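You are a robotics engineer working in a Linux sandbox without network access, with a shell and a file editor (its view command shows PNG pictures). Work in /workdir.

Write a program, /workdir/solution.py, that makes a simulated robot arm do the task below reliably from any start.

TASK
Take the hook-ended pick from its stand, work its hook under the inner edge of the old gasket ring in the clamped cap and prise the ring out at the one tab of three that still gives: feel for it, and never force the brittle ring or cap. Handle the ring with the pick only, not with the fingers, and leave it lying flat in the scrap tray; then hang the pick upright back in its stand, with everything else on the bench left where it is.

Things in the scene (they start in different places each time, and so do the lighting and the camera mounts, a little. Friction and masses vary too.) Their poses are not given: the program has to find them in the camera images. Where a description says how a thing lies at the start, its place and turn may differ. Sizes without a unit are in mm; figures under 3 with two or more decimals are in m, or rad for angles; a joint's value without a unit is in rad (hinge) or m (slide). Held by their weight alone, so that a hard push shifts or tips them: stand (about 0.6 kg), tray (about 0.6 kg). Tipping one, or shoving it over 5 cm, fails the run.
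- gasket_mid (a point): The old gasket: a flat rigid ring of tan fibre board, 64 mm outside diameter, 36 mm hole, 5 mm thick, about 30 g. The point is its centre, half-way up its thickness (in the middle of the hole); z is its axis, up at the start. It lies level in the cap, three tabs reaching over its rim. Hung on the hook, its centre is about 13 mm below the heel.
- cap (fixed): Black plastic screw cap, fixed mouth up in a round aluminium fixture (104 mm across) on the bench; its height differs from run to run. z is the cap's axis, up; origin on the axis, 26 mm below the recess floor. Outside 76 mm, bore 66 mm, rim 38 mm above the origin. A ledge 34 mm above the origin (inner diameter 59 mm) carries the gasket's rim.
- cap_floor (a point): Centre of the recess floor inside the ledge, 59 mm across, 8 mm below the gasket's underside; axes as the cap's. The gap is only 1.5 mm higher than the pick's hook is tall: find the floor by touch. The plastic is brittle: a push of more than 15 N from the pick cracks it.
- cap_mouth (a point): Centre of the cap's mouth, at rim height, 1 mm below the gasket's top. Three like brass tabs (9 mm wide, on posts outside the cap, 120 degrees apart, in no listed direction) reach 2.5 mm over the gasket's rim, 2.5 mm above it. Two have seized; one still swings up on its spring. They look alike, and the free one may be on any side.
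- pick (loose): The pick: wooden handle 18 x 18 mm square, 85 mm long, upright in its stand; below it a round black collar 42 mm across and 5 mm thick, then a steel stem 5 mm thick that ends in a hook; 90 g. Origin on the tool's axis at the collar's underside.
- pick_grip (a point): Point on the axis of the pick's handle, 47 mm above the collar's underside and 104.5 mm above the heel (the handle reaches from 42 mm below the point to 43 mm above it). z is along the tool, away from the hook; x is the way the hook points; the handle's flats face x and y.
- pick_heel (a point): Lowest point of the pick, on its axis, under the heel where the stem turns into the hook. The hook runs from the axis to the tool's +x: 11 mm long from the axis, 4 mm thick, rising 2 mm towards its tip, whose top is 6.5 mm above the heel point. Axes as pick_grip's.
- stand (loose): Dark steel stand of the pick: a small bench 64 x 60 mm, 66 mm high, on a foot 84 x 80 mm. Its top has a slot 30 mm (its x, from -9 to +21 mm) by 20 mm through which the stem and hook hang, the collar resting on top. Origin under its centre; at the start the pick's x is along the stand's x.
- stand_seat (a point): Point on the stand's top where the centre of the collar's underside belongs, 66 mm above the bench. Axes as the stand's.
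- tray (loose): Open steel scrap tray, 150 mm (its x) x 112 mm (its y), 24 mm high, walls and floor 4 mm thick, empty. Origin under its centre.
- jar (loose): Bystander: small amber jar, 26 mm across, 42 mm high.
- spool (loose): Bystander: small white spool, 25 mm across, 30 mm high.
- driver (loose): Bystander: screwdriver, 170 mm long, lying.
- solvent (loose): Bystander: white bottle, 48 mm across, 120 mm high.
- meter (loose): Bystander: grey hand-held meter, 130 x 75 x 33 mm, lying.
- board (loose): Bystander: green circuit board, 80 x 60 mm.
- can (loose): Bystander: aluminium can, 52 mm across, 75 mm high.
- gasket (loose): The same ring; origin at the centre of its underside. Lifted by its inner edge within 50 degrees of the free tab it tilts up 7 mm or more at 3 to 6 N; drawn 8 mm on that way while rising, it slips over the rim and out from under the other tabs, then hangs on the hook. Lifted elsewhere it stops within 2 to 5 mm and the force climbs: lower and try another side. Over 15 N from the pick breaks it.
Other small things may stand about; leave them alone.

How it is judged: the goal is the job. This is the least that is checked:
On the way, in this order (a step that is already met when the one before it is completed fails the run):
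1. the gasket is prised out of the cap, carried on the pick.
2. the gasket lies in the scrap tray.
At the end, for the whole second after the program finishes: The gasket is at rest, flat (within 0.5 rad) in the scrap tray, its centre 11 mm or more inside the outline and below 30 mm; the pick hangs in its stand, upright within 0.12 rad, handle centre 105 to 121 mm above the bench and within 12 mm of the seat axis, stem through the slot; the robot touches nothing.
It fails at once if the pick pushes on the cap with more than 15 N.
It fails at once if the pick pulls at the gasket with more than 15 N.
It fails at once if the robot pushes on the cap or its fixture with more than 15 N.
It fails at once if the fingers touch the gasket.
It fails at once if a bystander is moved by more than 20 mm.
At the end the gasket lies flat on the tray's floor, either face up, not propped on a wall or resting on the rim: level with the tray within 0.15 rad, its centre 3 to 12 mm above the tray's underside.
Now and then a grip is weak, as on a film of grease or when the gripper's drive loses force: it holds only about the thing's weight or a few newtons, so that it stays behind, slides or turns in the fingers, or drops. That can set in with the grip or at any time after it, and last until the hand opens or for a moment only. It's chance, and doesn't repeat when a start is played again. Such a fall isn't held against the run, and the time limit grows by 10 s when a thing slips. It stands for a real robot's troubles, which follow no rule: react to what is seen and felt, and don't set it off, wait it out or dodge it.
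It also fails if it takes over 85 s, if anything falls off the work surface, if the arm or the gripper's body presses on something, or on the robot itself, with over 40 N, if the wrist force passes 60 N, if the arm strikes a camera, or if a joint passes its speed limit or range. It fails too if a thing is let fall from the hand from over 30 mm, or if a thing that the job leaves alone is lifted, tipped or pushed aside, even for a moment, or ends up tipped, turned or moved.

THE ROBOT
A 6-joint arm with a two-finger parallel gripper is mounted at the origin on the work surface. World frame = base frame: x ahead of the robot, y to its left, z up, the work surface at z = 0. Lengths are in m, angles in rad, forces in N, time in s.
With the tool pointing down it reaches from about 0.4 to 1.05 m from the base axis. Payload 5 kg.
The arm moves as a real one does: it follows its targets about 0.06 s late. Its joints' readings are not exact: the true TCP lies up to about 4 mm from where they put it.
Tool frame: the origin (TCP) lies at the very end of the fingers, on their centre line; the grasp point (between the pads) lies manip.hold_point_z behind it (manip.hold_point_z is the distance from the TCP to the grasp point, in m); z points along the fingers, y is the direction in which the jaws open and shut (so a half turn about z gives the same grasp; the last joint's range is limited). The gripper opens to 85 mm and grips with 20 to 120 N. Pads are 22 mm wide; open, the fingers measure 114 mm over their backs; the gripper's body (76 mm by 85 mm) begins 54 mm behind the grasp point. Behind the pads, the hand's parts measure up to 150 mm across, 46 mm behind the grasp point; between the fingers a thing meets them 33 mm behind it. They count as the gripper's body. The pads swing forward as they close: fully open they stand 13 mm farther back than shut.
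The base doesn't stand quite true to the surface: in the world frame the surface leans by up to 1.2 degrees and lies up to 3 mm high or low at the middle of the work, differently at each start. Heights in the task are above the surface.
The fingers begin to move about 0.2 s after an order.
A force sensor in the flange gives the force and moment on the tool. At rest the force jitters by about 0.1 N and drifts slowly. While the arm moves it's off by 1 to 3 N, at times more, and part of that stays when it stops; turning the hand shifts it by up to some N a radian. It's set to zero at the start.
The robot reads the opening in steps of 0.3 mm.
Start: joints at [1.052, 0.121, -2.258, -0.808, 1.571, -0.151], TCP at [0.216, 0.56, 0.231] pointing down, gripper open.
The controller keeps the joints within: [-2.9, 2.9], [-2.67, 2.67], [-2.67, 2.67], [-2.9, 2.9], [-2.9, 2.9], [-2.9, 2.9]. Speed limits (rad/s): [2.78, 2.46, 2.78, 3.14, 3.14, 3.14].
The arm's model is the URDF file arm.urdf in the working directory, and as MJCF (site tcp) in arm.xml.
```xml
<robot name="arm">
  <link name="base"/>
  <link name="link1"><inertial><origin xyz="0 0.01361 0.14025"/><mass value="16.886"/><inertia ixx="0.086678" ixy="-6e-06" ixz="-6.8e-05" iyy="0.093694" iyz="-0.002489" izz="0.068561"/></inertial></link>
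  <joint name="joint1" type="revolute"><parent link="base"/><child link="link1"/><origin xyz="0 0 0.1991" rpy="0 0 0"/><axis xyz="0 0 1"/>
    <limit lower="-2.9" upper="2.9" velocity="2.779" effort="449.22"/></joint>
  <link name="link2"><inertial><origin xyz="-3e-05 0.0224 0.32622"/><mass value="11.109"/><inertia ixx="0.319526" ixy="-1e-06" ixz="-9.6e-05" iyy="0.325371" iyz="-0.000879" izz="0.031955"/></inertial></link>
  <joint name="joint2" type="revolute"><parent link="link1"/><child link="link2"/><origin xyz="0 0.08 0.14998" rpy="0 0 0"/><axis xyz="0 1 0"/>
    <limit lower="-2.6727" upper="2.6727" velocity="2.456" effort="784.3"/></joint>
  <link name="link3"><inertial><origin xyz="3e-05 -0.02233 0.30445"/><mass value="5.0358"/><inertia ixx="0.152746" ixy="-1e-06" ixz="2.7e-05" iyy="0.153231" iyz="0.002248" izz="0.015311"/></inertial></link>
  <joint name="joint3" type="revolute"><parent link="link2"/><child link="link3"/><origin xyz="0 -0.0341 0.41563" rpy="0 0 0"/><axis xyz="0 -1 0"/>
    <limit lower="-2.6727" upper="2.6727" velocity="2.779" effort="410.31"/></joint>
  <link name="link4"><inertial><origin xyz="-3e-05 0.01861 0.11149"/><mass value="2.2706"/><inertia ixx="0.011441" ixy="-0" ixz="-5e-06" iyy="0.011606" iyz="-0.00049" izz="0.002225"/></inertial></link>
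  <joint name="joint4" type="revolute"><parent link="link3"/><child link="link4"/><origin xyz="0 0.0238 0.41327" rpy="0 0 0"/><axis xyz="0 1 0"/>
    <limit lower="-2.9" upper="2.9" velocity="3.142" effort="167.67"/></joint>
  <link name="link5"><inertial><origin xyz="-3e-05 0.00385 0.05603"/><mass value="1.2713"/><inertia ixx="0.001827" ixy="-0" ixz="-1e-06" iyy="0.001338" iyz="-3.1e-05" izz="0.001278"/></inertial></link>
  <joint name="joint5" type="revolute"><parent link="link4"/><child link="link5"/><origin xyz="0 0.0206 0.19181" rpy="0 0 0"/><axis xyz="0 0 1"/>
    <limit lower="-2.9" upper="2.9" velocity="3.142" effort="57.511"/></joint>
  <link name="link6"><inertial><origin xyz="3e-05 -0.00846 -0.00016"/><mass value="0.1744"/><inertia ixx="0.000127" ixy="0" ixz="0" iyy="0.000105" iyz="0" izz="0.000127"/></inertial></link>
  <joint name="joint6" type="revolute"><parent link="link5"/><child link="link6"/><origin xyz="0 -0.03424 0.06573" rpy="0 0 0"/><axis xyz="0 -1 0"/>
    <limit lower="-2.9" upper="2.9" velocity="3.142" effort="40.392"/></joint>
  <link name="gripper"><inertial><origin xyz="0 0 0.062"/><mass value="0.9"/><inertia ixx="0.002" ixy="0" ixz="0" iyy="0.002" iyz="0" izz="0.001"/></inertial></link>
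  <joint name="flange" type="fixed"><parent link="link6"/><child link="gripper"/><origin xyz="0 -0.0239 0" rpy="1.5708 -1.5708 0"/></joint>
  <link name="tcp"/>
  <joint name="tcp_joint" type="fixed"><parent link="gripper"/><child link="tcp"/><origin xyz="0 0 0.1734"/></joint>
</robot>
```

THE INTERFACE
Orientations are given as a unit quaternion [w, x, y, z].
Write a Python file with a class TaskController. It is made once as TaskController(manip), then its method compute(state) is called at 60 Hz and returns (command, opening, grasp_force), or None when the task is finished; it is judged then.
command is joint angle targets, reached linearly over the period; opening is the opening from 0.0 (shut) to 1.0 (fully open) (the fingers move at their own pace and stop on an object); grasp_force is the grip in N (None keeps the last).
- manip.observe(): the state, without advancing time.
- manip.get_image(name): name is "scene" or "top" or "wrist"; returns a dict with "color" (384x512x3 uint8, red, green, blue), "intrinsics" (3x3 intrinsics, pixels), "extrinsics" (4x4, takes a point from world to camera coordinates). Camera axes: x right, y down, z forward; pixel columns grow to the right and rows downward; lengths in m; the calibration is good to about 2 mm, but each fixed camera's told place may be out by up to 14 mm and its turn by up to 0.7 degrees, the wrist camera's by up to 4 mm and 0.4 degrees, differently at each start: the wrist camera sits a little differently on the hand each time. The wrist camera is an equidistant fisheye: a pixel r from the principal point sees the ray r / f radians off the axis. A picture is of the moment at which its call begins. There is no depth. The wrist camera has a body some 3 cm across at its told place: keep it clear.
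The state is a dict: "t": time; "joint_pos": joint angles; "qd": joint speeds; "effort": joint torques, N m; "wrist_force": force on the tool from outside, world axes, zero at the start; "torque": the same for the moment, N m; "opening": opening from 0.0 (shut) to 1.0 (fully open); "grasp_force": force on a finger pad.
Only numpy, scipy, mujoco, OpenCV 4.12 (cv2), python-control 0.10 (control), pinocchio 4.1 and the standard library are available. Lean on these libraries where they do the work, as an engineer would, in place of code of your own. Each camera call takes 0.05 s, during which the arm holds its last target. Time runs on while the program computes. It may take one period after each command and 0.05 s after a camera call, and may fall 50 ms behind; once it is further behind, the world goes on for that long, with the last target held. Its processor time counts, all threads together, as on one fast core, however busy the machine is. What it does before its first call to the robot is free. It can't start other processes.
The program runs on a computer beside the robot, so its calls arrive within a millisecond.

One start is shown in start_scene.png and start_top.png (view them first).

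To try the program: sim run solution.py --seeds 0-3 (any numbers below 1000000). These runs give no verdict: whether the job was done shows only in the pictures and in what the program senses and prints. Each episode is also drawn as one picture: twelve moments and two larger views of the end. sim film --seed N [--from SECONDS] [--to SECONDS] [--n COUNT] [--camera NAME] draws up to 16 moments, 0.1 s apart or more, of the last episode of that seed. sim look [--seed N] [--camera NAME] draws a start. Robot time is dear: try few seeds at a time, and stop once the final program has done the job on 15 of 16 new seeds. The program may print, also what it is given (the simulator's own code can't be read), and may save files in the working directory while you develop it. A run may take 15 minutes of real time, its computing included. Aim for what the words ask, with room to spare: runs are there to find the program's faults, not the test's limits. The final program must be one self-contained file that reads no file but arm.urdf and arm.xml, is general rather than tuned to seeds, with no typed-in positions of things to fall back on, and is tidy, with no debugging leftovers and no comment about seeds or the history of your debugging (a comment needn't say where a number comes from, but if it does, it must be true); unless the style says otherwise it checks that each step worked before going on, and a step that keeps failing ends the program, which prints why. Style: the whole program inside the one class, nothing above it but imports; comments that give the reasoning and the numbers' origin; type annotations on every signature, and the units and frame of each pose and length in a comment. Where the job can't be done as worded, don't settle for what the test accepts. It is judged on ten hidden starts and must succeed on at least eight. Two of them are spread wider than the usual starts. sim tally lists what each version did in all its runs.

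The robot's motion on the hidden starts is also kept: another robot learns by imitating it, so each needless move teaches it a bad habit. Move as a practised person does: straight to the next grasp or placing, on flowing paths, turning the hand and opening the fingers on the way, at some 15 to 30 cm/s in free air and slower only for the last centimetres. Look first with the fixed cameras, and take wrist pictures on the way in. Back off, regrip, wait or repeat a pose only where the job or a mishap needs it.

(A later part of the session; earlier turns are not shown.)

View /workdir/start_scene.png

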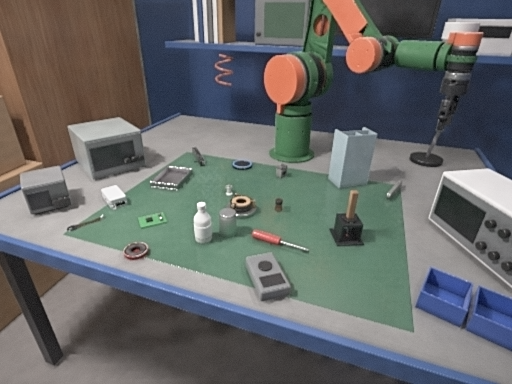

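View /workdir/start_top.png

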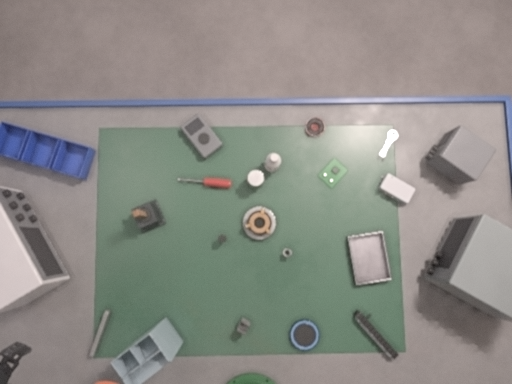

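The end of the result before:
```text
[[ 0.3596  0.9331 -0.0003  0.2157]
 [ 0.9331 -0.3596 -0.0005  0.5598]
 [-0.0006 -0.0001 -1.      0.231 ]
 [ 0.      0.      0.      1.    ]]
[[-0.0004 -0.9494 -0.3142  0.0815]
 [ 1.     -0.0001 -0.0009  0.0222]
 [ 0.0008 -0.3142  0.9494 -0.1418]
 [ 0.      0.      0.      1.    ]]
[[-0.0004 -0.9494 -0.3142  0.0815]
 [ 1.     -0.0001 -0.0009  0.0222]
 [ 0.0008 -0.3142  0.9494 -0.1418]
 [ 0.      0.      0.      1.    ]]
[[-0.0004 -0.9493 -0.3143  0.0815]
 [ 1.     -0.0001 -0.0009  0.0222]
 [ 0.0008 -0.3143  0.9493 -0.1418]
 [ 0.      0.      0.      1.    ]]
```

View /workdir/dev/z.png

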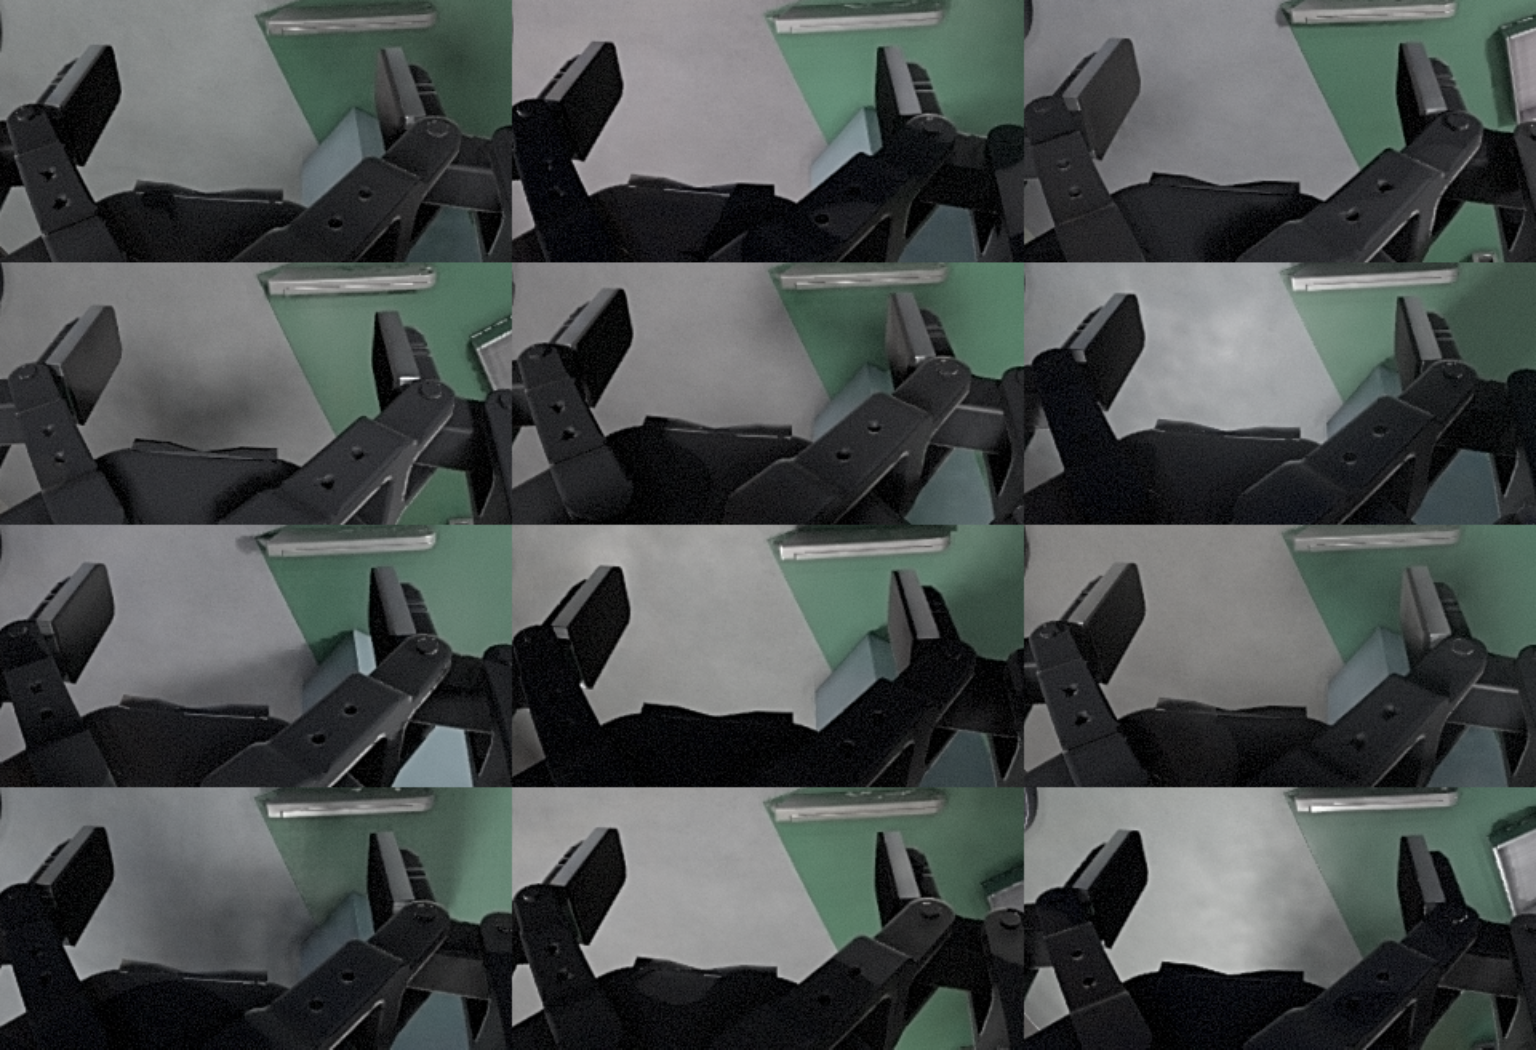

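```bash
cd /workdir; cat > dev/top.py <<'E'
import pickle,cv2,numpy as np,time
def project(im,P,fish=False):
    E,K=im['extrinsics'],im['intrinsics'];c=P@E[:3,:3].T+E[:3,3]
    return c[...,:2]/c[...,2:]*K[0,0]+K[:2,2]
def plan(im,z,res=0.003):
    xs=np.arange(0.2,1.0,res);ys=np.arange(-0.6,0.6,res)
    X,Y=np.meshgrid(xs,ys,indexing='ij');P=np.dstack([X,Y,np.full_like(X,z)])
    return cv2.remap(im['color'],project(im,P).astype(np.float32),None,cv2.INTER_LINEAR),P
if __name__=='__main__':
  out=[]
  for i in range(12):
    D=pickle.load(open(f'dev/s{i}.pkl','rb'))
    v,P=plan(D['top'],0.03)
    f=v.astype(np.float32)+4;s=f.sum(2)
    tan=(f[...,0]-f[...,2])/s; green=(2*f[...,1]-f[...,0]-f[...,2])/s; red=(f[...,0]-f[...,1])/s
    if i<6: out.append(np.hstack([v,np.dstack([np.clip(tan*1200,0,255)]*3).astype(np.uint8),np.dstack([np.clip(green*800+60,0,255)]*3).astype(np.uint8)]))
  cv2.imwrite('dev/z.png',np.vstack(out)[...,::-1])
E
python dev/top.py
```

View /workdir/dev/z.png

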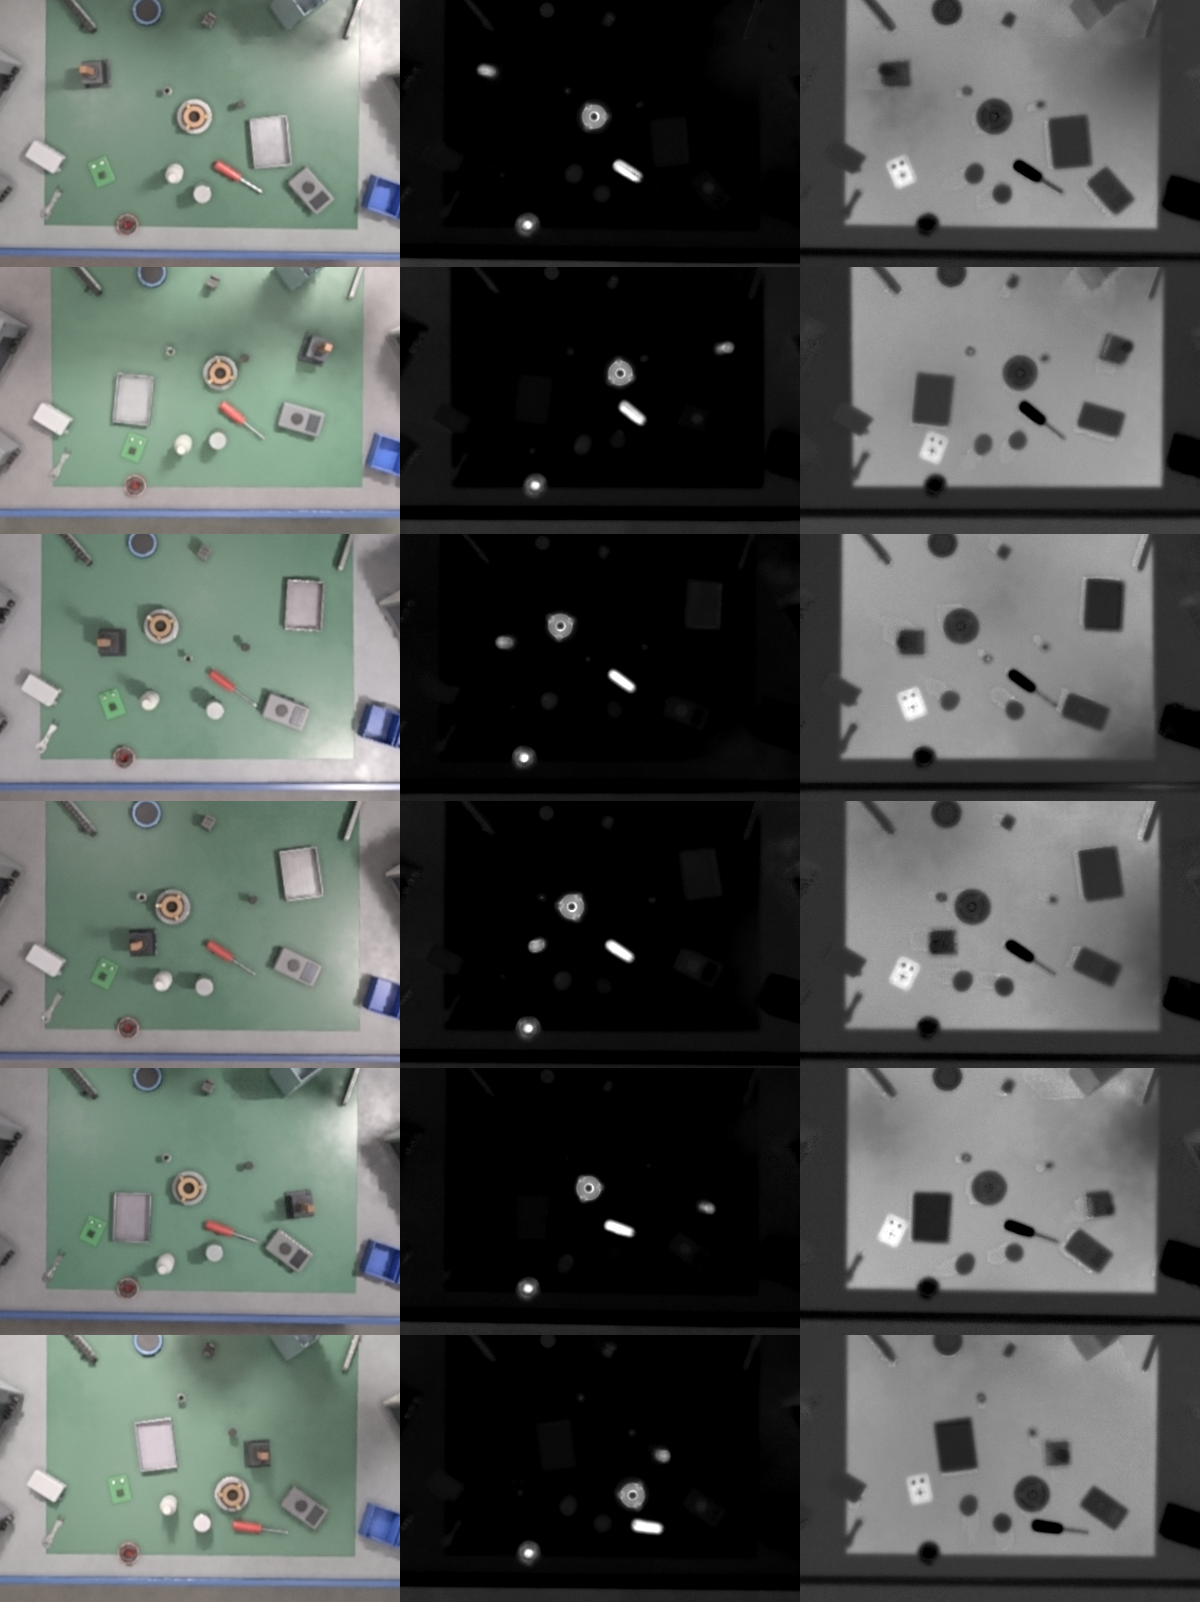

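```bash
cd /workdir; cat > dev/coarse.py <<'E'
import pickle,cv2,numpy as np,time
def project(im,P):
    E,K=im['extrinsics'],im['intrinsics'];c=P@E[:3,:3].T+E[:3,3]
    return c[...,:2]/c[...,2:]*K[0,0]+K[:2,2]
def lift(im,uv,z):
    T=np.linalg.inv(im['extrinsics']);K=im['intrinsics'];r=T[:3,:3]@np.r_[(uv-K[:2,2])/K[0,0],1]
    return T[:3,3]+r*(z-T[2,3])/r[2]
def coarse(im):
    res=0.004
    X,Y=np.meshgrid(np.arange(0.2,1.0,res),np.arange(-0.6,0.6,res),indexing='ij');P=np.dstack([X,Y,np.full_like(X,0.02)])
    uv=project(im,P).astype(np.float32)
    f=cv2.remap(im['color'],uv,None,cv2.INTER_LINEAR).astype(np.float32)+4;s=f.sum(2)
    r,g,b=f.transpose(2,0,1)
    tan=np.clip(((r-b)-2*np.maximum(0,(r-g)-1.5*(g-b)))/s/0.1,0,1)
    green=(2*g-r-b)/s; mat=np.clip(green/0.08,0,1)
    k=np.arange(-26,27)*res;U,V=np.meshgrid(k,k,indexing='ij');R=np.hypot(U,V)
    def mean(img,m): return cv2.filter2D(img,-1,(m/m.sum()).astype(np.float32),borderType=cv2.BORDER_REPLICATE)
    def best(sc):
        i=np.unravel_index(sc.argmax(),sc.shape);return i,sc[i]
    L=np.log(s)
    sc=mean(tan,(R>.02)&(R<.032))*np.clip(mean(L,(R>.02)&(R<.032))-mean(L,R<.014),0,0.5)*2
    i,s1=best(sc);cap=lift(im,uv[i],0.05)
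    sc[np.hypot(X-X[i],Y-Y[i])<.06]=0;s1b=sc.max()
    far=np.hypot(X-X[i],Y-Y[i])>.07
    sc=(mean(tan,R<.011)-mean(tan,(R>.028)&(R<.04))*2)*mean(1-mat,R<.035)*far
    i,s2=best(sc);pick=lift(im,uv[i],0.135)
    sc[np.hypot(X-X[i],Y-Y[i])<.06]=0;s2b=sc.max()
    res_=[]
    for a in np.radians(np.arange(-90,90,7.5)):
        u=abs(U*np.cos(a)+V*np.sin(a));v=abs(-U*np.sin(a)+V*np.cos(a));d=np.maximum(u-.075,v-.056)
        i,s3=best(mean(mat,(d>.002)&(d<.012))-mean(mat,(d<-.002)&(d>-.012))-mean(mat,d<0));res_.append((s3,a,P[i]))
    s3,a,p=max(res_,key=lambda t:t[0])
    s3b=max([t[0] for t in res_ if np.linalg.norm(t[2]-p)>.06],default=0)
    return cap,pick,p,a,(s1,s1b,s2,s2b,s3,s3b)
if __name__=='__main__':
  np.set_printoptions(precision=3,suppress=True)
  for i in range(12):
    t=time.process_time();c=coarse(pickle.load(open(f'dev/s{i}.pkl','rb'))['top']);print(i,*c[:3],round(np.degrees(c[3])),np.array(c[4]),round(time.process_time()-t,3))
E
python dev/coarse.py
```

```text
0 [ 0.548 -0.02   0.05 ] [ 0.423 -0.313  0.135] [0.624 0.212 0.02 ] 7 [1.    0.096 0.771 0.104 0.801 0.253] 0.313
1 [0.516 0.059 0.05 ] [0.448 0.339 0.135] [ 0.596 -0.204  0.02 ] -7 [1.    0.131 0.714 0.128 0.799 0.28 ] 0.249
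2 [ 0.473 -0.121  0.05 ] [ 0.522 -0.264  0.135] [0.412 0.312 0.02 ] 0 [0.999 0.18  0.718 0.117 0.839 0.271] 0.25
3 [ 0.516 -0.086  0.05 ] [ 0.621 -0.173  0.135] [0.416 0.304 0.02 ] 7 [1.    0.183 0.797 0.115 0.781 0.272] 0.281
4 [ 0.555 -0.039  0.05 ] [0.61  0.29  0.135] [ 0.648 -0.208  0.02 ] 0 [1.    0.086 0.736 0.115 0.883 0.271] 0.289
5 [0.676 0.094 0.05 ] [0.556 0.171 0.135] [ 0.528 -0.136  0.02 ] 7 [1.    0.127 0.647 0.115 0.852 0.252] 0.253
6 [0.546 0.035 0.05 ] [0.459 0.237 0.135] [ 0.468 -0.296  0.02 ] 7 [0.998 0.089 0.58  0.117 0.814 0.265] 0.251
7 [0.466 0.047 0.05 ] [0.574 0.112 0.135] [ 0.428 -0.188  0.02 ] -7 [1.    0.123 0.892 0.13  0.743 0.249] 0.25
8 [ 0.602 -0.07   0.05 ] [ 0.485 -0.15   0.135] [0.52  0.276 0.02 ] 0 [1.    0.157 0.76  0.095 0.653 0.268] 0.278
9 [ 0.493 -0.015  0.05 ] [0.504 0.227 0.135] [ 0.408 -0.204  0.02 ] -7 [1.    0.201 0.735 0.129 0.733 0.263] 0.253
10 [ 0.556 -0.012  0.05 ] [ 0.444 -0.175  0.135] [0.4   0.272 0.02 ] 7 [0.992 0.091 0.726 0.1   0.594 0.275] 0.258
11 [0.457 0.047 0.05 ] [ 0.42  -0.314  0.135] [0.384 0.312 0.02 ] 0 [1.    0.148 0.797 0.115 0.808 0.216] 0.25
```

```bash
cd /workdir; cat > dev/ex1.py <<'E'
import numpy as np, cv2, pickle, mujoco, sys
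from scipy.spatial.transform import Rotation
exec(open('/workdir/dev/coarse.py').read().split("if __name__")[0])
class TaskController:
    def __init__(s, manip):
        s.md=mujoco.MjModel.from_xml_path('arm.xml');s.d=mujoco.MjData(s.md)
        s.m=manip;s.st=manip.observe();s.q=s.st['joint_pos'].copy();s.op=1.;s.log=[];s.pics=[]
        p,R=s.fk(s.q);s.pose=np.r_[p,np.arctan2(R[1,0],R[0,0])];s.g=s.run()
    def fk(s,q):
        s.d.qpos[:]=q;mujoco.mj_kinematics(s.md,s.d);mujoco.mj_comPos(s.md,s.d)
        return s.d.site_xpos[0].copy(),s.d.site_xmat[0].reshape(3,3).copy()
    def ik(s,P):
        c,n=np.cos(P[3]),np.sin(P[3]);Rt=np.array([[c,n,0],[n,-c,0],[0,0,-1]]);J=np.zeros((6,6))
        for _ in range(3):
            p,R=s.fk(s.q);mujoco.mj_jacSite(s.md,s.d,J[:3],J[3:],0)
            s.q=s.q+np.linalg.solve(J,np.r_[P[:3]-p,Rotation.from_matrix(Rt@R.T).as_rotvec()])
    def mv(s,P,T):
        a=s.pose.copy();n=int(T*60)
        for i in range(1,n+1):
            u=i/n;s.pose=a+(np.array(P)-a)*(u**3*(10-15*u+6*u*u));yield
    def pic(s):
        for _ in range(12):yield
        s.pics.append((s.st,s.m.get_image('wrist')))
    def run(s):
        top=s.m.get_image('top');yield from s.pic()
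        cap,pick,tray,a,_=coarse(top)
        yaw=np.radians(5)
        yield from s.mv([pick[0],pick[1]+.1,.24,yaw],3);yield from s.pic()
        yield from s.mv([pick[0],pick[1],.24,yaw],1);yield from s.pic()
        yield from s.mv([pick[0],pick[1],.19,yaw],.7);yield from s.pic()
        yield from s.mv([pick[0]+.07,pick[1],.19,yaw],.7);yield from s.pic()
        yield from s.mv([pick[0],pick[1],.19,yaw-np.pi/2],1.5);yield from s.pic()
        yield from s.mv([pick[0],pick[1],.19,yaw-np.pi+.3],1.5);yield from s.pic()
        yield from s.mv([cap[0],cap[1],.22,0],2);yield from s.pic()
        yield from s.mv([cap[0],cap[1],.16,0],.7);yield from s.pic()
        yield from s.mv([tray[0],tray[1],.24,0],1.5);yield from s.pic()
        pickle.dump((s.log,s.pics),open('/workdir/dev/ex1.pkl','wb'))
    def compute(s,st):
        s.st=st;s.log.append((st,s.pose.copy()))
        try: next(s.g)
        except StopIteration: return None
        s.ik(s.pose);return s.q,s.op,None
E
sim run dev/ex1.py --seeds 0; python - <<'E'
import pickle,cv2,numpy as np
l,p=pickle.load(open('/workdir/dev/ex1.pkl','rb'))
ims=[x[1]['color'] for x in p[1:]]
cv2.imwrite('/workdir/dev/z.png',np.vstack([np.hstack(ims[r*3:r*3+3]) for r in range(3)])[...,::-1])
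E
python -c "import matplotlib; print(matplotlib.__version__)"
```

View /workdir/dev/z.png

```text
seed 0: ran (16.57 s, 0.12 s of it while the program computed)
  peaks (forces smoothed over 0.04 s; joint_speed as a share of its limit): {'wrist_N': 7.81, 'joint_speed': 0.63}
seed 0 drawn, picture: /workdir/pics/film_23_0.png
1 run
3.11.2
```

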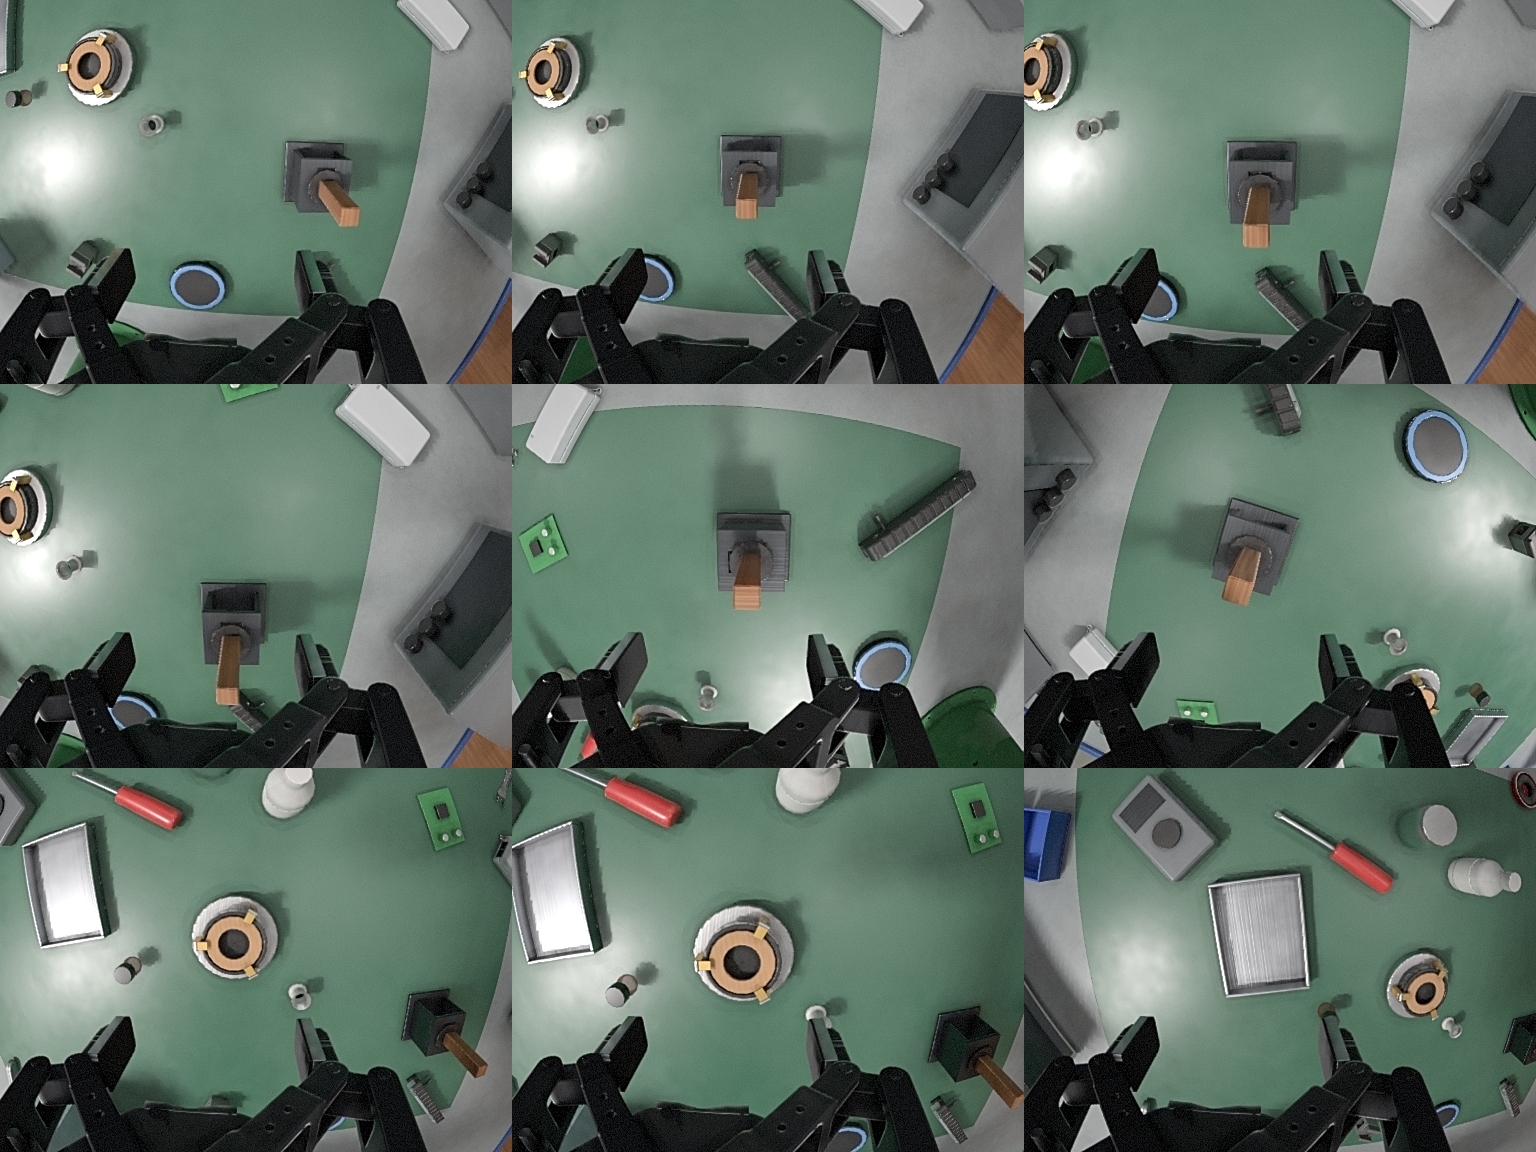

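```bash
cd /workdir; python - <<'E'
import pickle,cv2,numpy as np
import matplotlib;matplotlib.use('Agg');import matplotlib.pyplot as plt
l,p=pickle.load(open('/workdir/dev/ex1.pkl','rb'))
c=[(320,182),(240,177),(238,190),(234,252),(241,177),(229,168)]
ims=[cv2.resize((255*(p[i+1][1]['color'][y-62:y+62,x-62:x+62]/255)**.6).astype(np.uint8),None,fx=4,fy=4,interpolation=cv2.INTER_CUBIC) for i,(x,y) in enumerate(c)]
cv2.imwrite('/workdir/dev/z.png',np.vstack([np.hstack(ims[r*3:r*3+3]) for r in range(2)])[...,::-1])
t=[s['t'] for s,_ in l];f,a=plt.subplots(3,figsize=(14,9))
a[0].plot(t,[s['wrist_force'] for s,_ in l]);a[1].plot(t,[s['torque'] for s,_ in l]);a[2].plot(t,[q[:3] for _,q in l]);a[0].grid();plt.savefig('dev/f.png')
E
```

View /workdir/dev/z.png

View /workdir/dev/f.png

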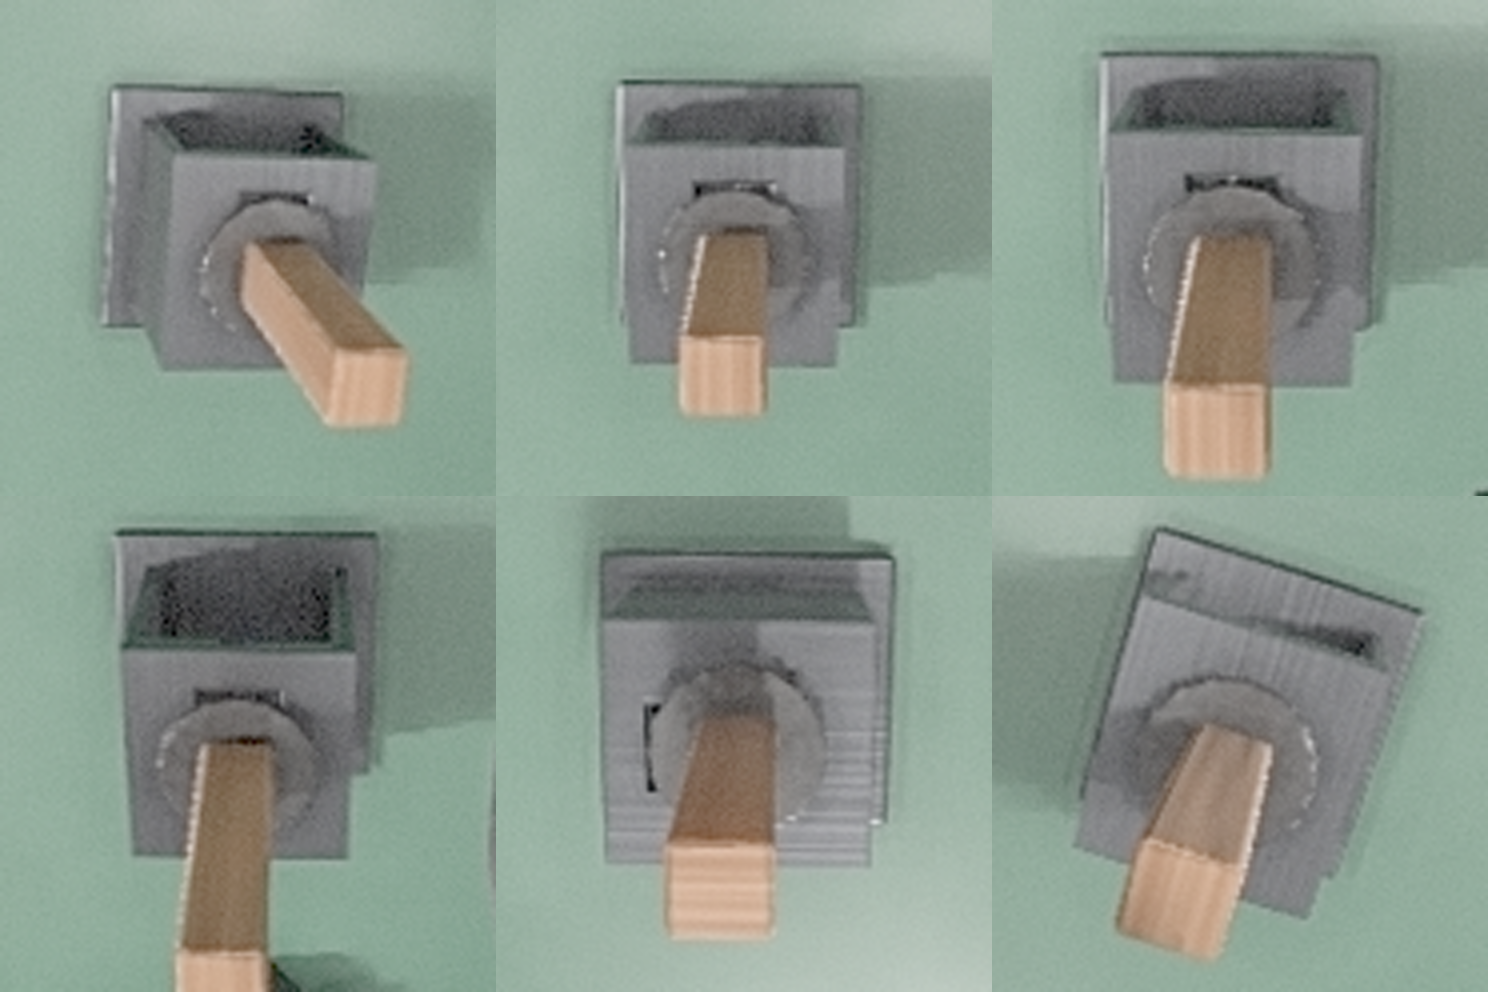

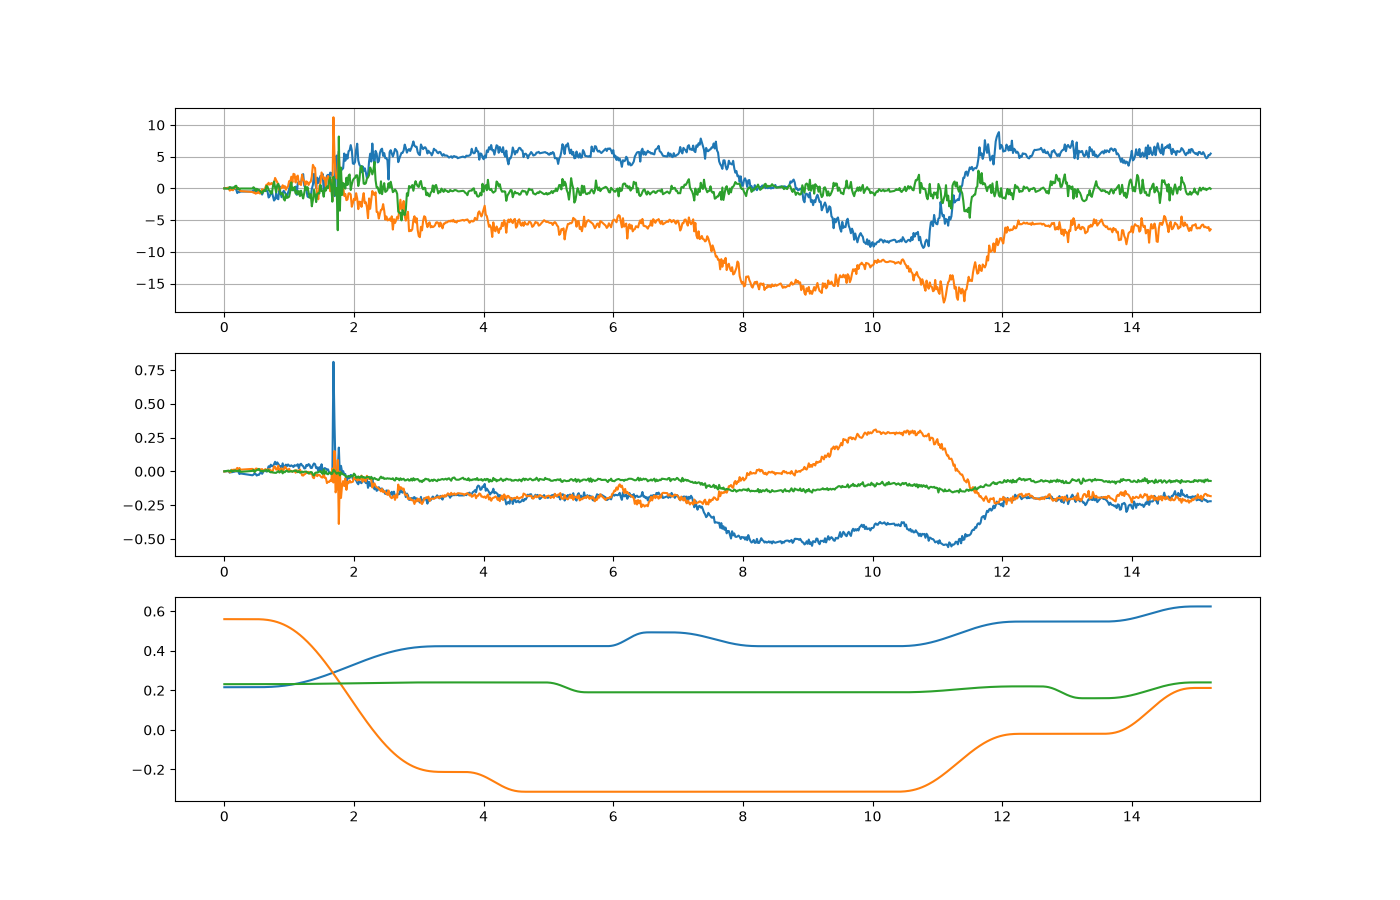

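```bash
cd /workdir; python - <<'E'
import pickle,numpy as np
np.set_printoptions(precision=3,suppress=True,linewidth=200)
l,p=pickle.load(open('/workdir/dev/ex1.pkl','rb'))
for s,q in l:
  if 1.55<s['t']<1.9: print(round(s['t'],3),q,s['joint_pos'],s['qd'],s['wrist_force'])
E
sim film --seed 0 --from 1.4 --to 2.2 --n 9
```

```text
1.567 [0.276 0.337 0.234 0.88 ] [ 0.729 -0.286 -2.615 -0.755  1.571 -0.187] [-0.865 -0.958 -0.576  0.39   0.    -0.272] [ 0.236  0.338 -0.349]
1.583 [0.278 0.329 0.234 0.87 ] [ 0.715 -0.302 -2.625 -0.748  1.571 -0.191] [-0.891 -0.982 -0.571  0.418  0.001 -0.291] [2.011 1.593 0.296]
1.6 [0.28  0.322 0.234 0.859] [ 0.7   -0.319 -2.634 -0.741  1.571 -0.196] [-0.918 -1.001 -0.563  0.443 -0.    -0.311] [2.138 1.944 0.033]
1.617 [0.282 0.315 0.234 0.849] [ 0.684 -0.336 -2.643 -0.733  1.571 -0.202] [-0.946 -1.015 -0.552  0.467  0.002 -0.33 ] [1.515 1.363 1.223]
1.633 [0.284 0.307 0.234 0.838] [ 0.668 -0.353 -2.652 -0.725  1.571 -0.207] [-0.973 -1.035 -0.543  0.496 -0.001 -0.352] [ 2.488 -0.444  1.742]
1.65 [0.286 0.3   0.234 0.827] [ 0.652 -0.37  -2.661 -0.717  1.571 -0.213] [-1.002 -1.05  -0.521  0.526  0.001 -0.372] [2.422 1.307 0.296]
1.667 [0.288 0.292 0.234 0.816] [ 0.635 -0.388 -2.669 -0.708  1.571 -0.22 ] [-1.03  -1.066 -0.463  0.557 -0.001 -0.393] [ 1.944 -1.956 -2.102]
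1.683 [0.29  0.284 0.234 0.805] [ 0.617 -0.405 -2.673 -0.698  1.571 -0.227] [-1.107 -1.128  0.004  0.486 -0.024 -0.414] [ 1.394 11.213  1.811]
1.7 [0.292 0.277 0.234 0.794] [ 0.6   -0.424 -2.673 -0.687  1.571 -0.234] [-1.093 -1.071 -0.001  0.625 -0.008 -0.434] [-1.222  5.     1.058]
1.717 [0.294 0.269 0.234 0.783] [ 0.581 -0.442 -2.673 -0.677  1.571 -0.241] [-1.1   -1.106  0.011  0.606  0.005 -0.456] [ 4.563  2.512 -1.102]
1.733 [0.296 0.261 0.235 0.772] [ 0.562 -0.46  -2.672 -0.667  1.571 -0.249] [-1.144 -1.108  0.011  0.61  -0.002 -0.477] [5.174 1.578 0.068]
1.75 [0.298 0.253 0.235 0.76 ] [ 0.543 -0.479 -2.671 -0.656  1.571 -0.257] [-1.174 -1.124  0.192  0.61  -0.001 -0.502] [ 0.166  2.164 -6.597]
1.767 [0.3   0.246 0.235 0.749] [ 0.524 -0.498 -2.669 -0.646  1.571 -0.266] [-1.189 -1.116  0.017  0.64   0.003 -0.524] [5.85  5.507 8.181]
1.783 [0.302 0.238 0.235 0.738] [ 0.503 -0.516 -2.669 -0.635  1.571 -0.275] [-1.222 -1.118 -0.004  0.647 -0.003 -0.543] [-1.209  0.586 -3.515]
1.8 [0.304 0.23  0.235 0.726] [ 0.483 -0.535 -2.669 -0.624  1.571 -0.284] [-1.246 -1.12  -0.019  0.667  0.001 -0.566] [2.832 1.363 3.284]
1.817 [0.306 0.222 0.235 0.715] [ 0.462 -0.553 -2.67  -0.613  1.571 -0.293] [-1.268 -1.106 -0.059  0.691  0.001 -0.583] [ 2.986  0.568 -1.038]
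1.833 [0.309 0.214 0.235 0.703] [ 0.441 -0.572 -2.67  -0.601  1.571 -0.303] [-1.293 -1.1   -0.048  0.7    0.001 -0.604] [3.179 0.423 0.838]
1.85 [0.311 0.206 0.235 0.692] [ 0.419 -0.59  -2.671 -0.59   1.571 -0.314] [-1.314 -1.082 -0.066  0.711  0.002 -0.621] [ 5.497 -1.186  0.6  ]
1.867 [0.313 0.198 0.235 0.68 ] [ 0.397 -0.608 -2.672 -0.578  1.571 -0.324] [-1.335 -1.063 -0.058  0.706  0.    -0.639] [ 4.359 -0.875 -0.038]
1.883 [0.315 0.19  0.235 0.668] [ 0.374 -0.625 -2.672 -0.566  1.571 -0.335] [-1.352 -1.045 -0.005  0.719  0.001 -0.656] [ 5.314 -1.852  1.683]
picture: /workdir/pics/part_0_0.png
```

```bash
cd /workdir; cat > dev/v1.py <<'E'
import pickle,cv2,numpy as np
def proj(K,c):
    r=np.hypot(c[...,0],c[...,1]);return c[...,:2]*(K[0,0]*np.arctan2(r,c[...,2])/r)[...,None]+K[:2,2]
M=np.array([[-0.0004,-0.9494,-0.3142,0.0815],[1,-0.0001,-0.0009,0.0222],[0.0008,-0.3142,0.9494,-0.1418],[0,0,0,1]])
ims=[pickle.load(open(f'dev/s{i}.pkl','rb'))['wrist'] for i in range(12)]
out=[]
for im in ims[:8]:
    k=5;v=cv2.resize((255*(im['color'][235:335,70:350]/255)**.6).astype(np.uint8),None,fx=k,fy=k,interpolation=cv2.INTER_CUBIC)
    for s in(-1,1):
        P=np.array([[.011,.0425,-.05],[.011,.0425,-.013],[-.011,.0425,-.013],[-.011,.0425,-.05],[-.011,.0425,-.013],[.011,.0425,-.013],[.011,.05,-.013],[.011,.05,-.04]])*[1,s,1]
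        uv=proj(im['intrinsics'],(P-M[:3,3])@M[:3,:3])
        cv2.polylines(v,[np.round((uv-[70,235]+.5)*k-.5).astype(np.int32)],False,(255,0,0),1)
    out.append(np.hstack([v[:,:400],v[:,1050:]]))
cv2.imwrite('dev/z.png',np.vstack([np.hstack(out[r*2:r*2+2]) for r in range(3)])[...,::-1])
E
python dev/v1.py
```

View /workdir/dev/z.png

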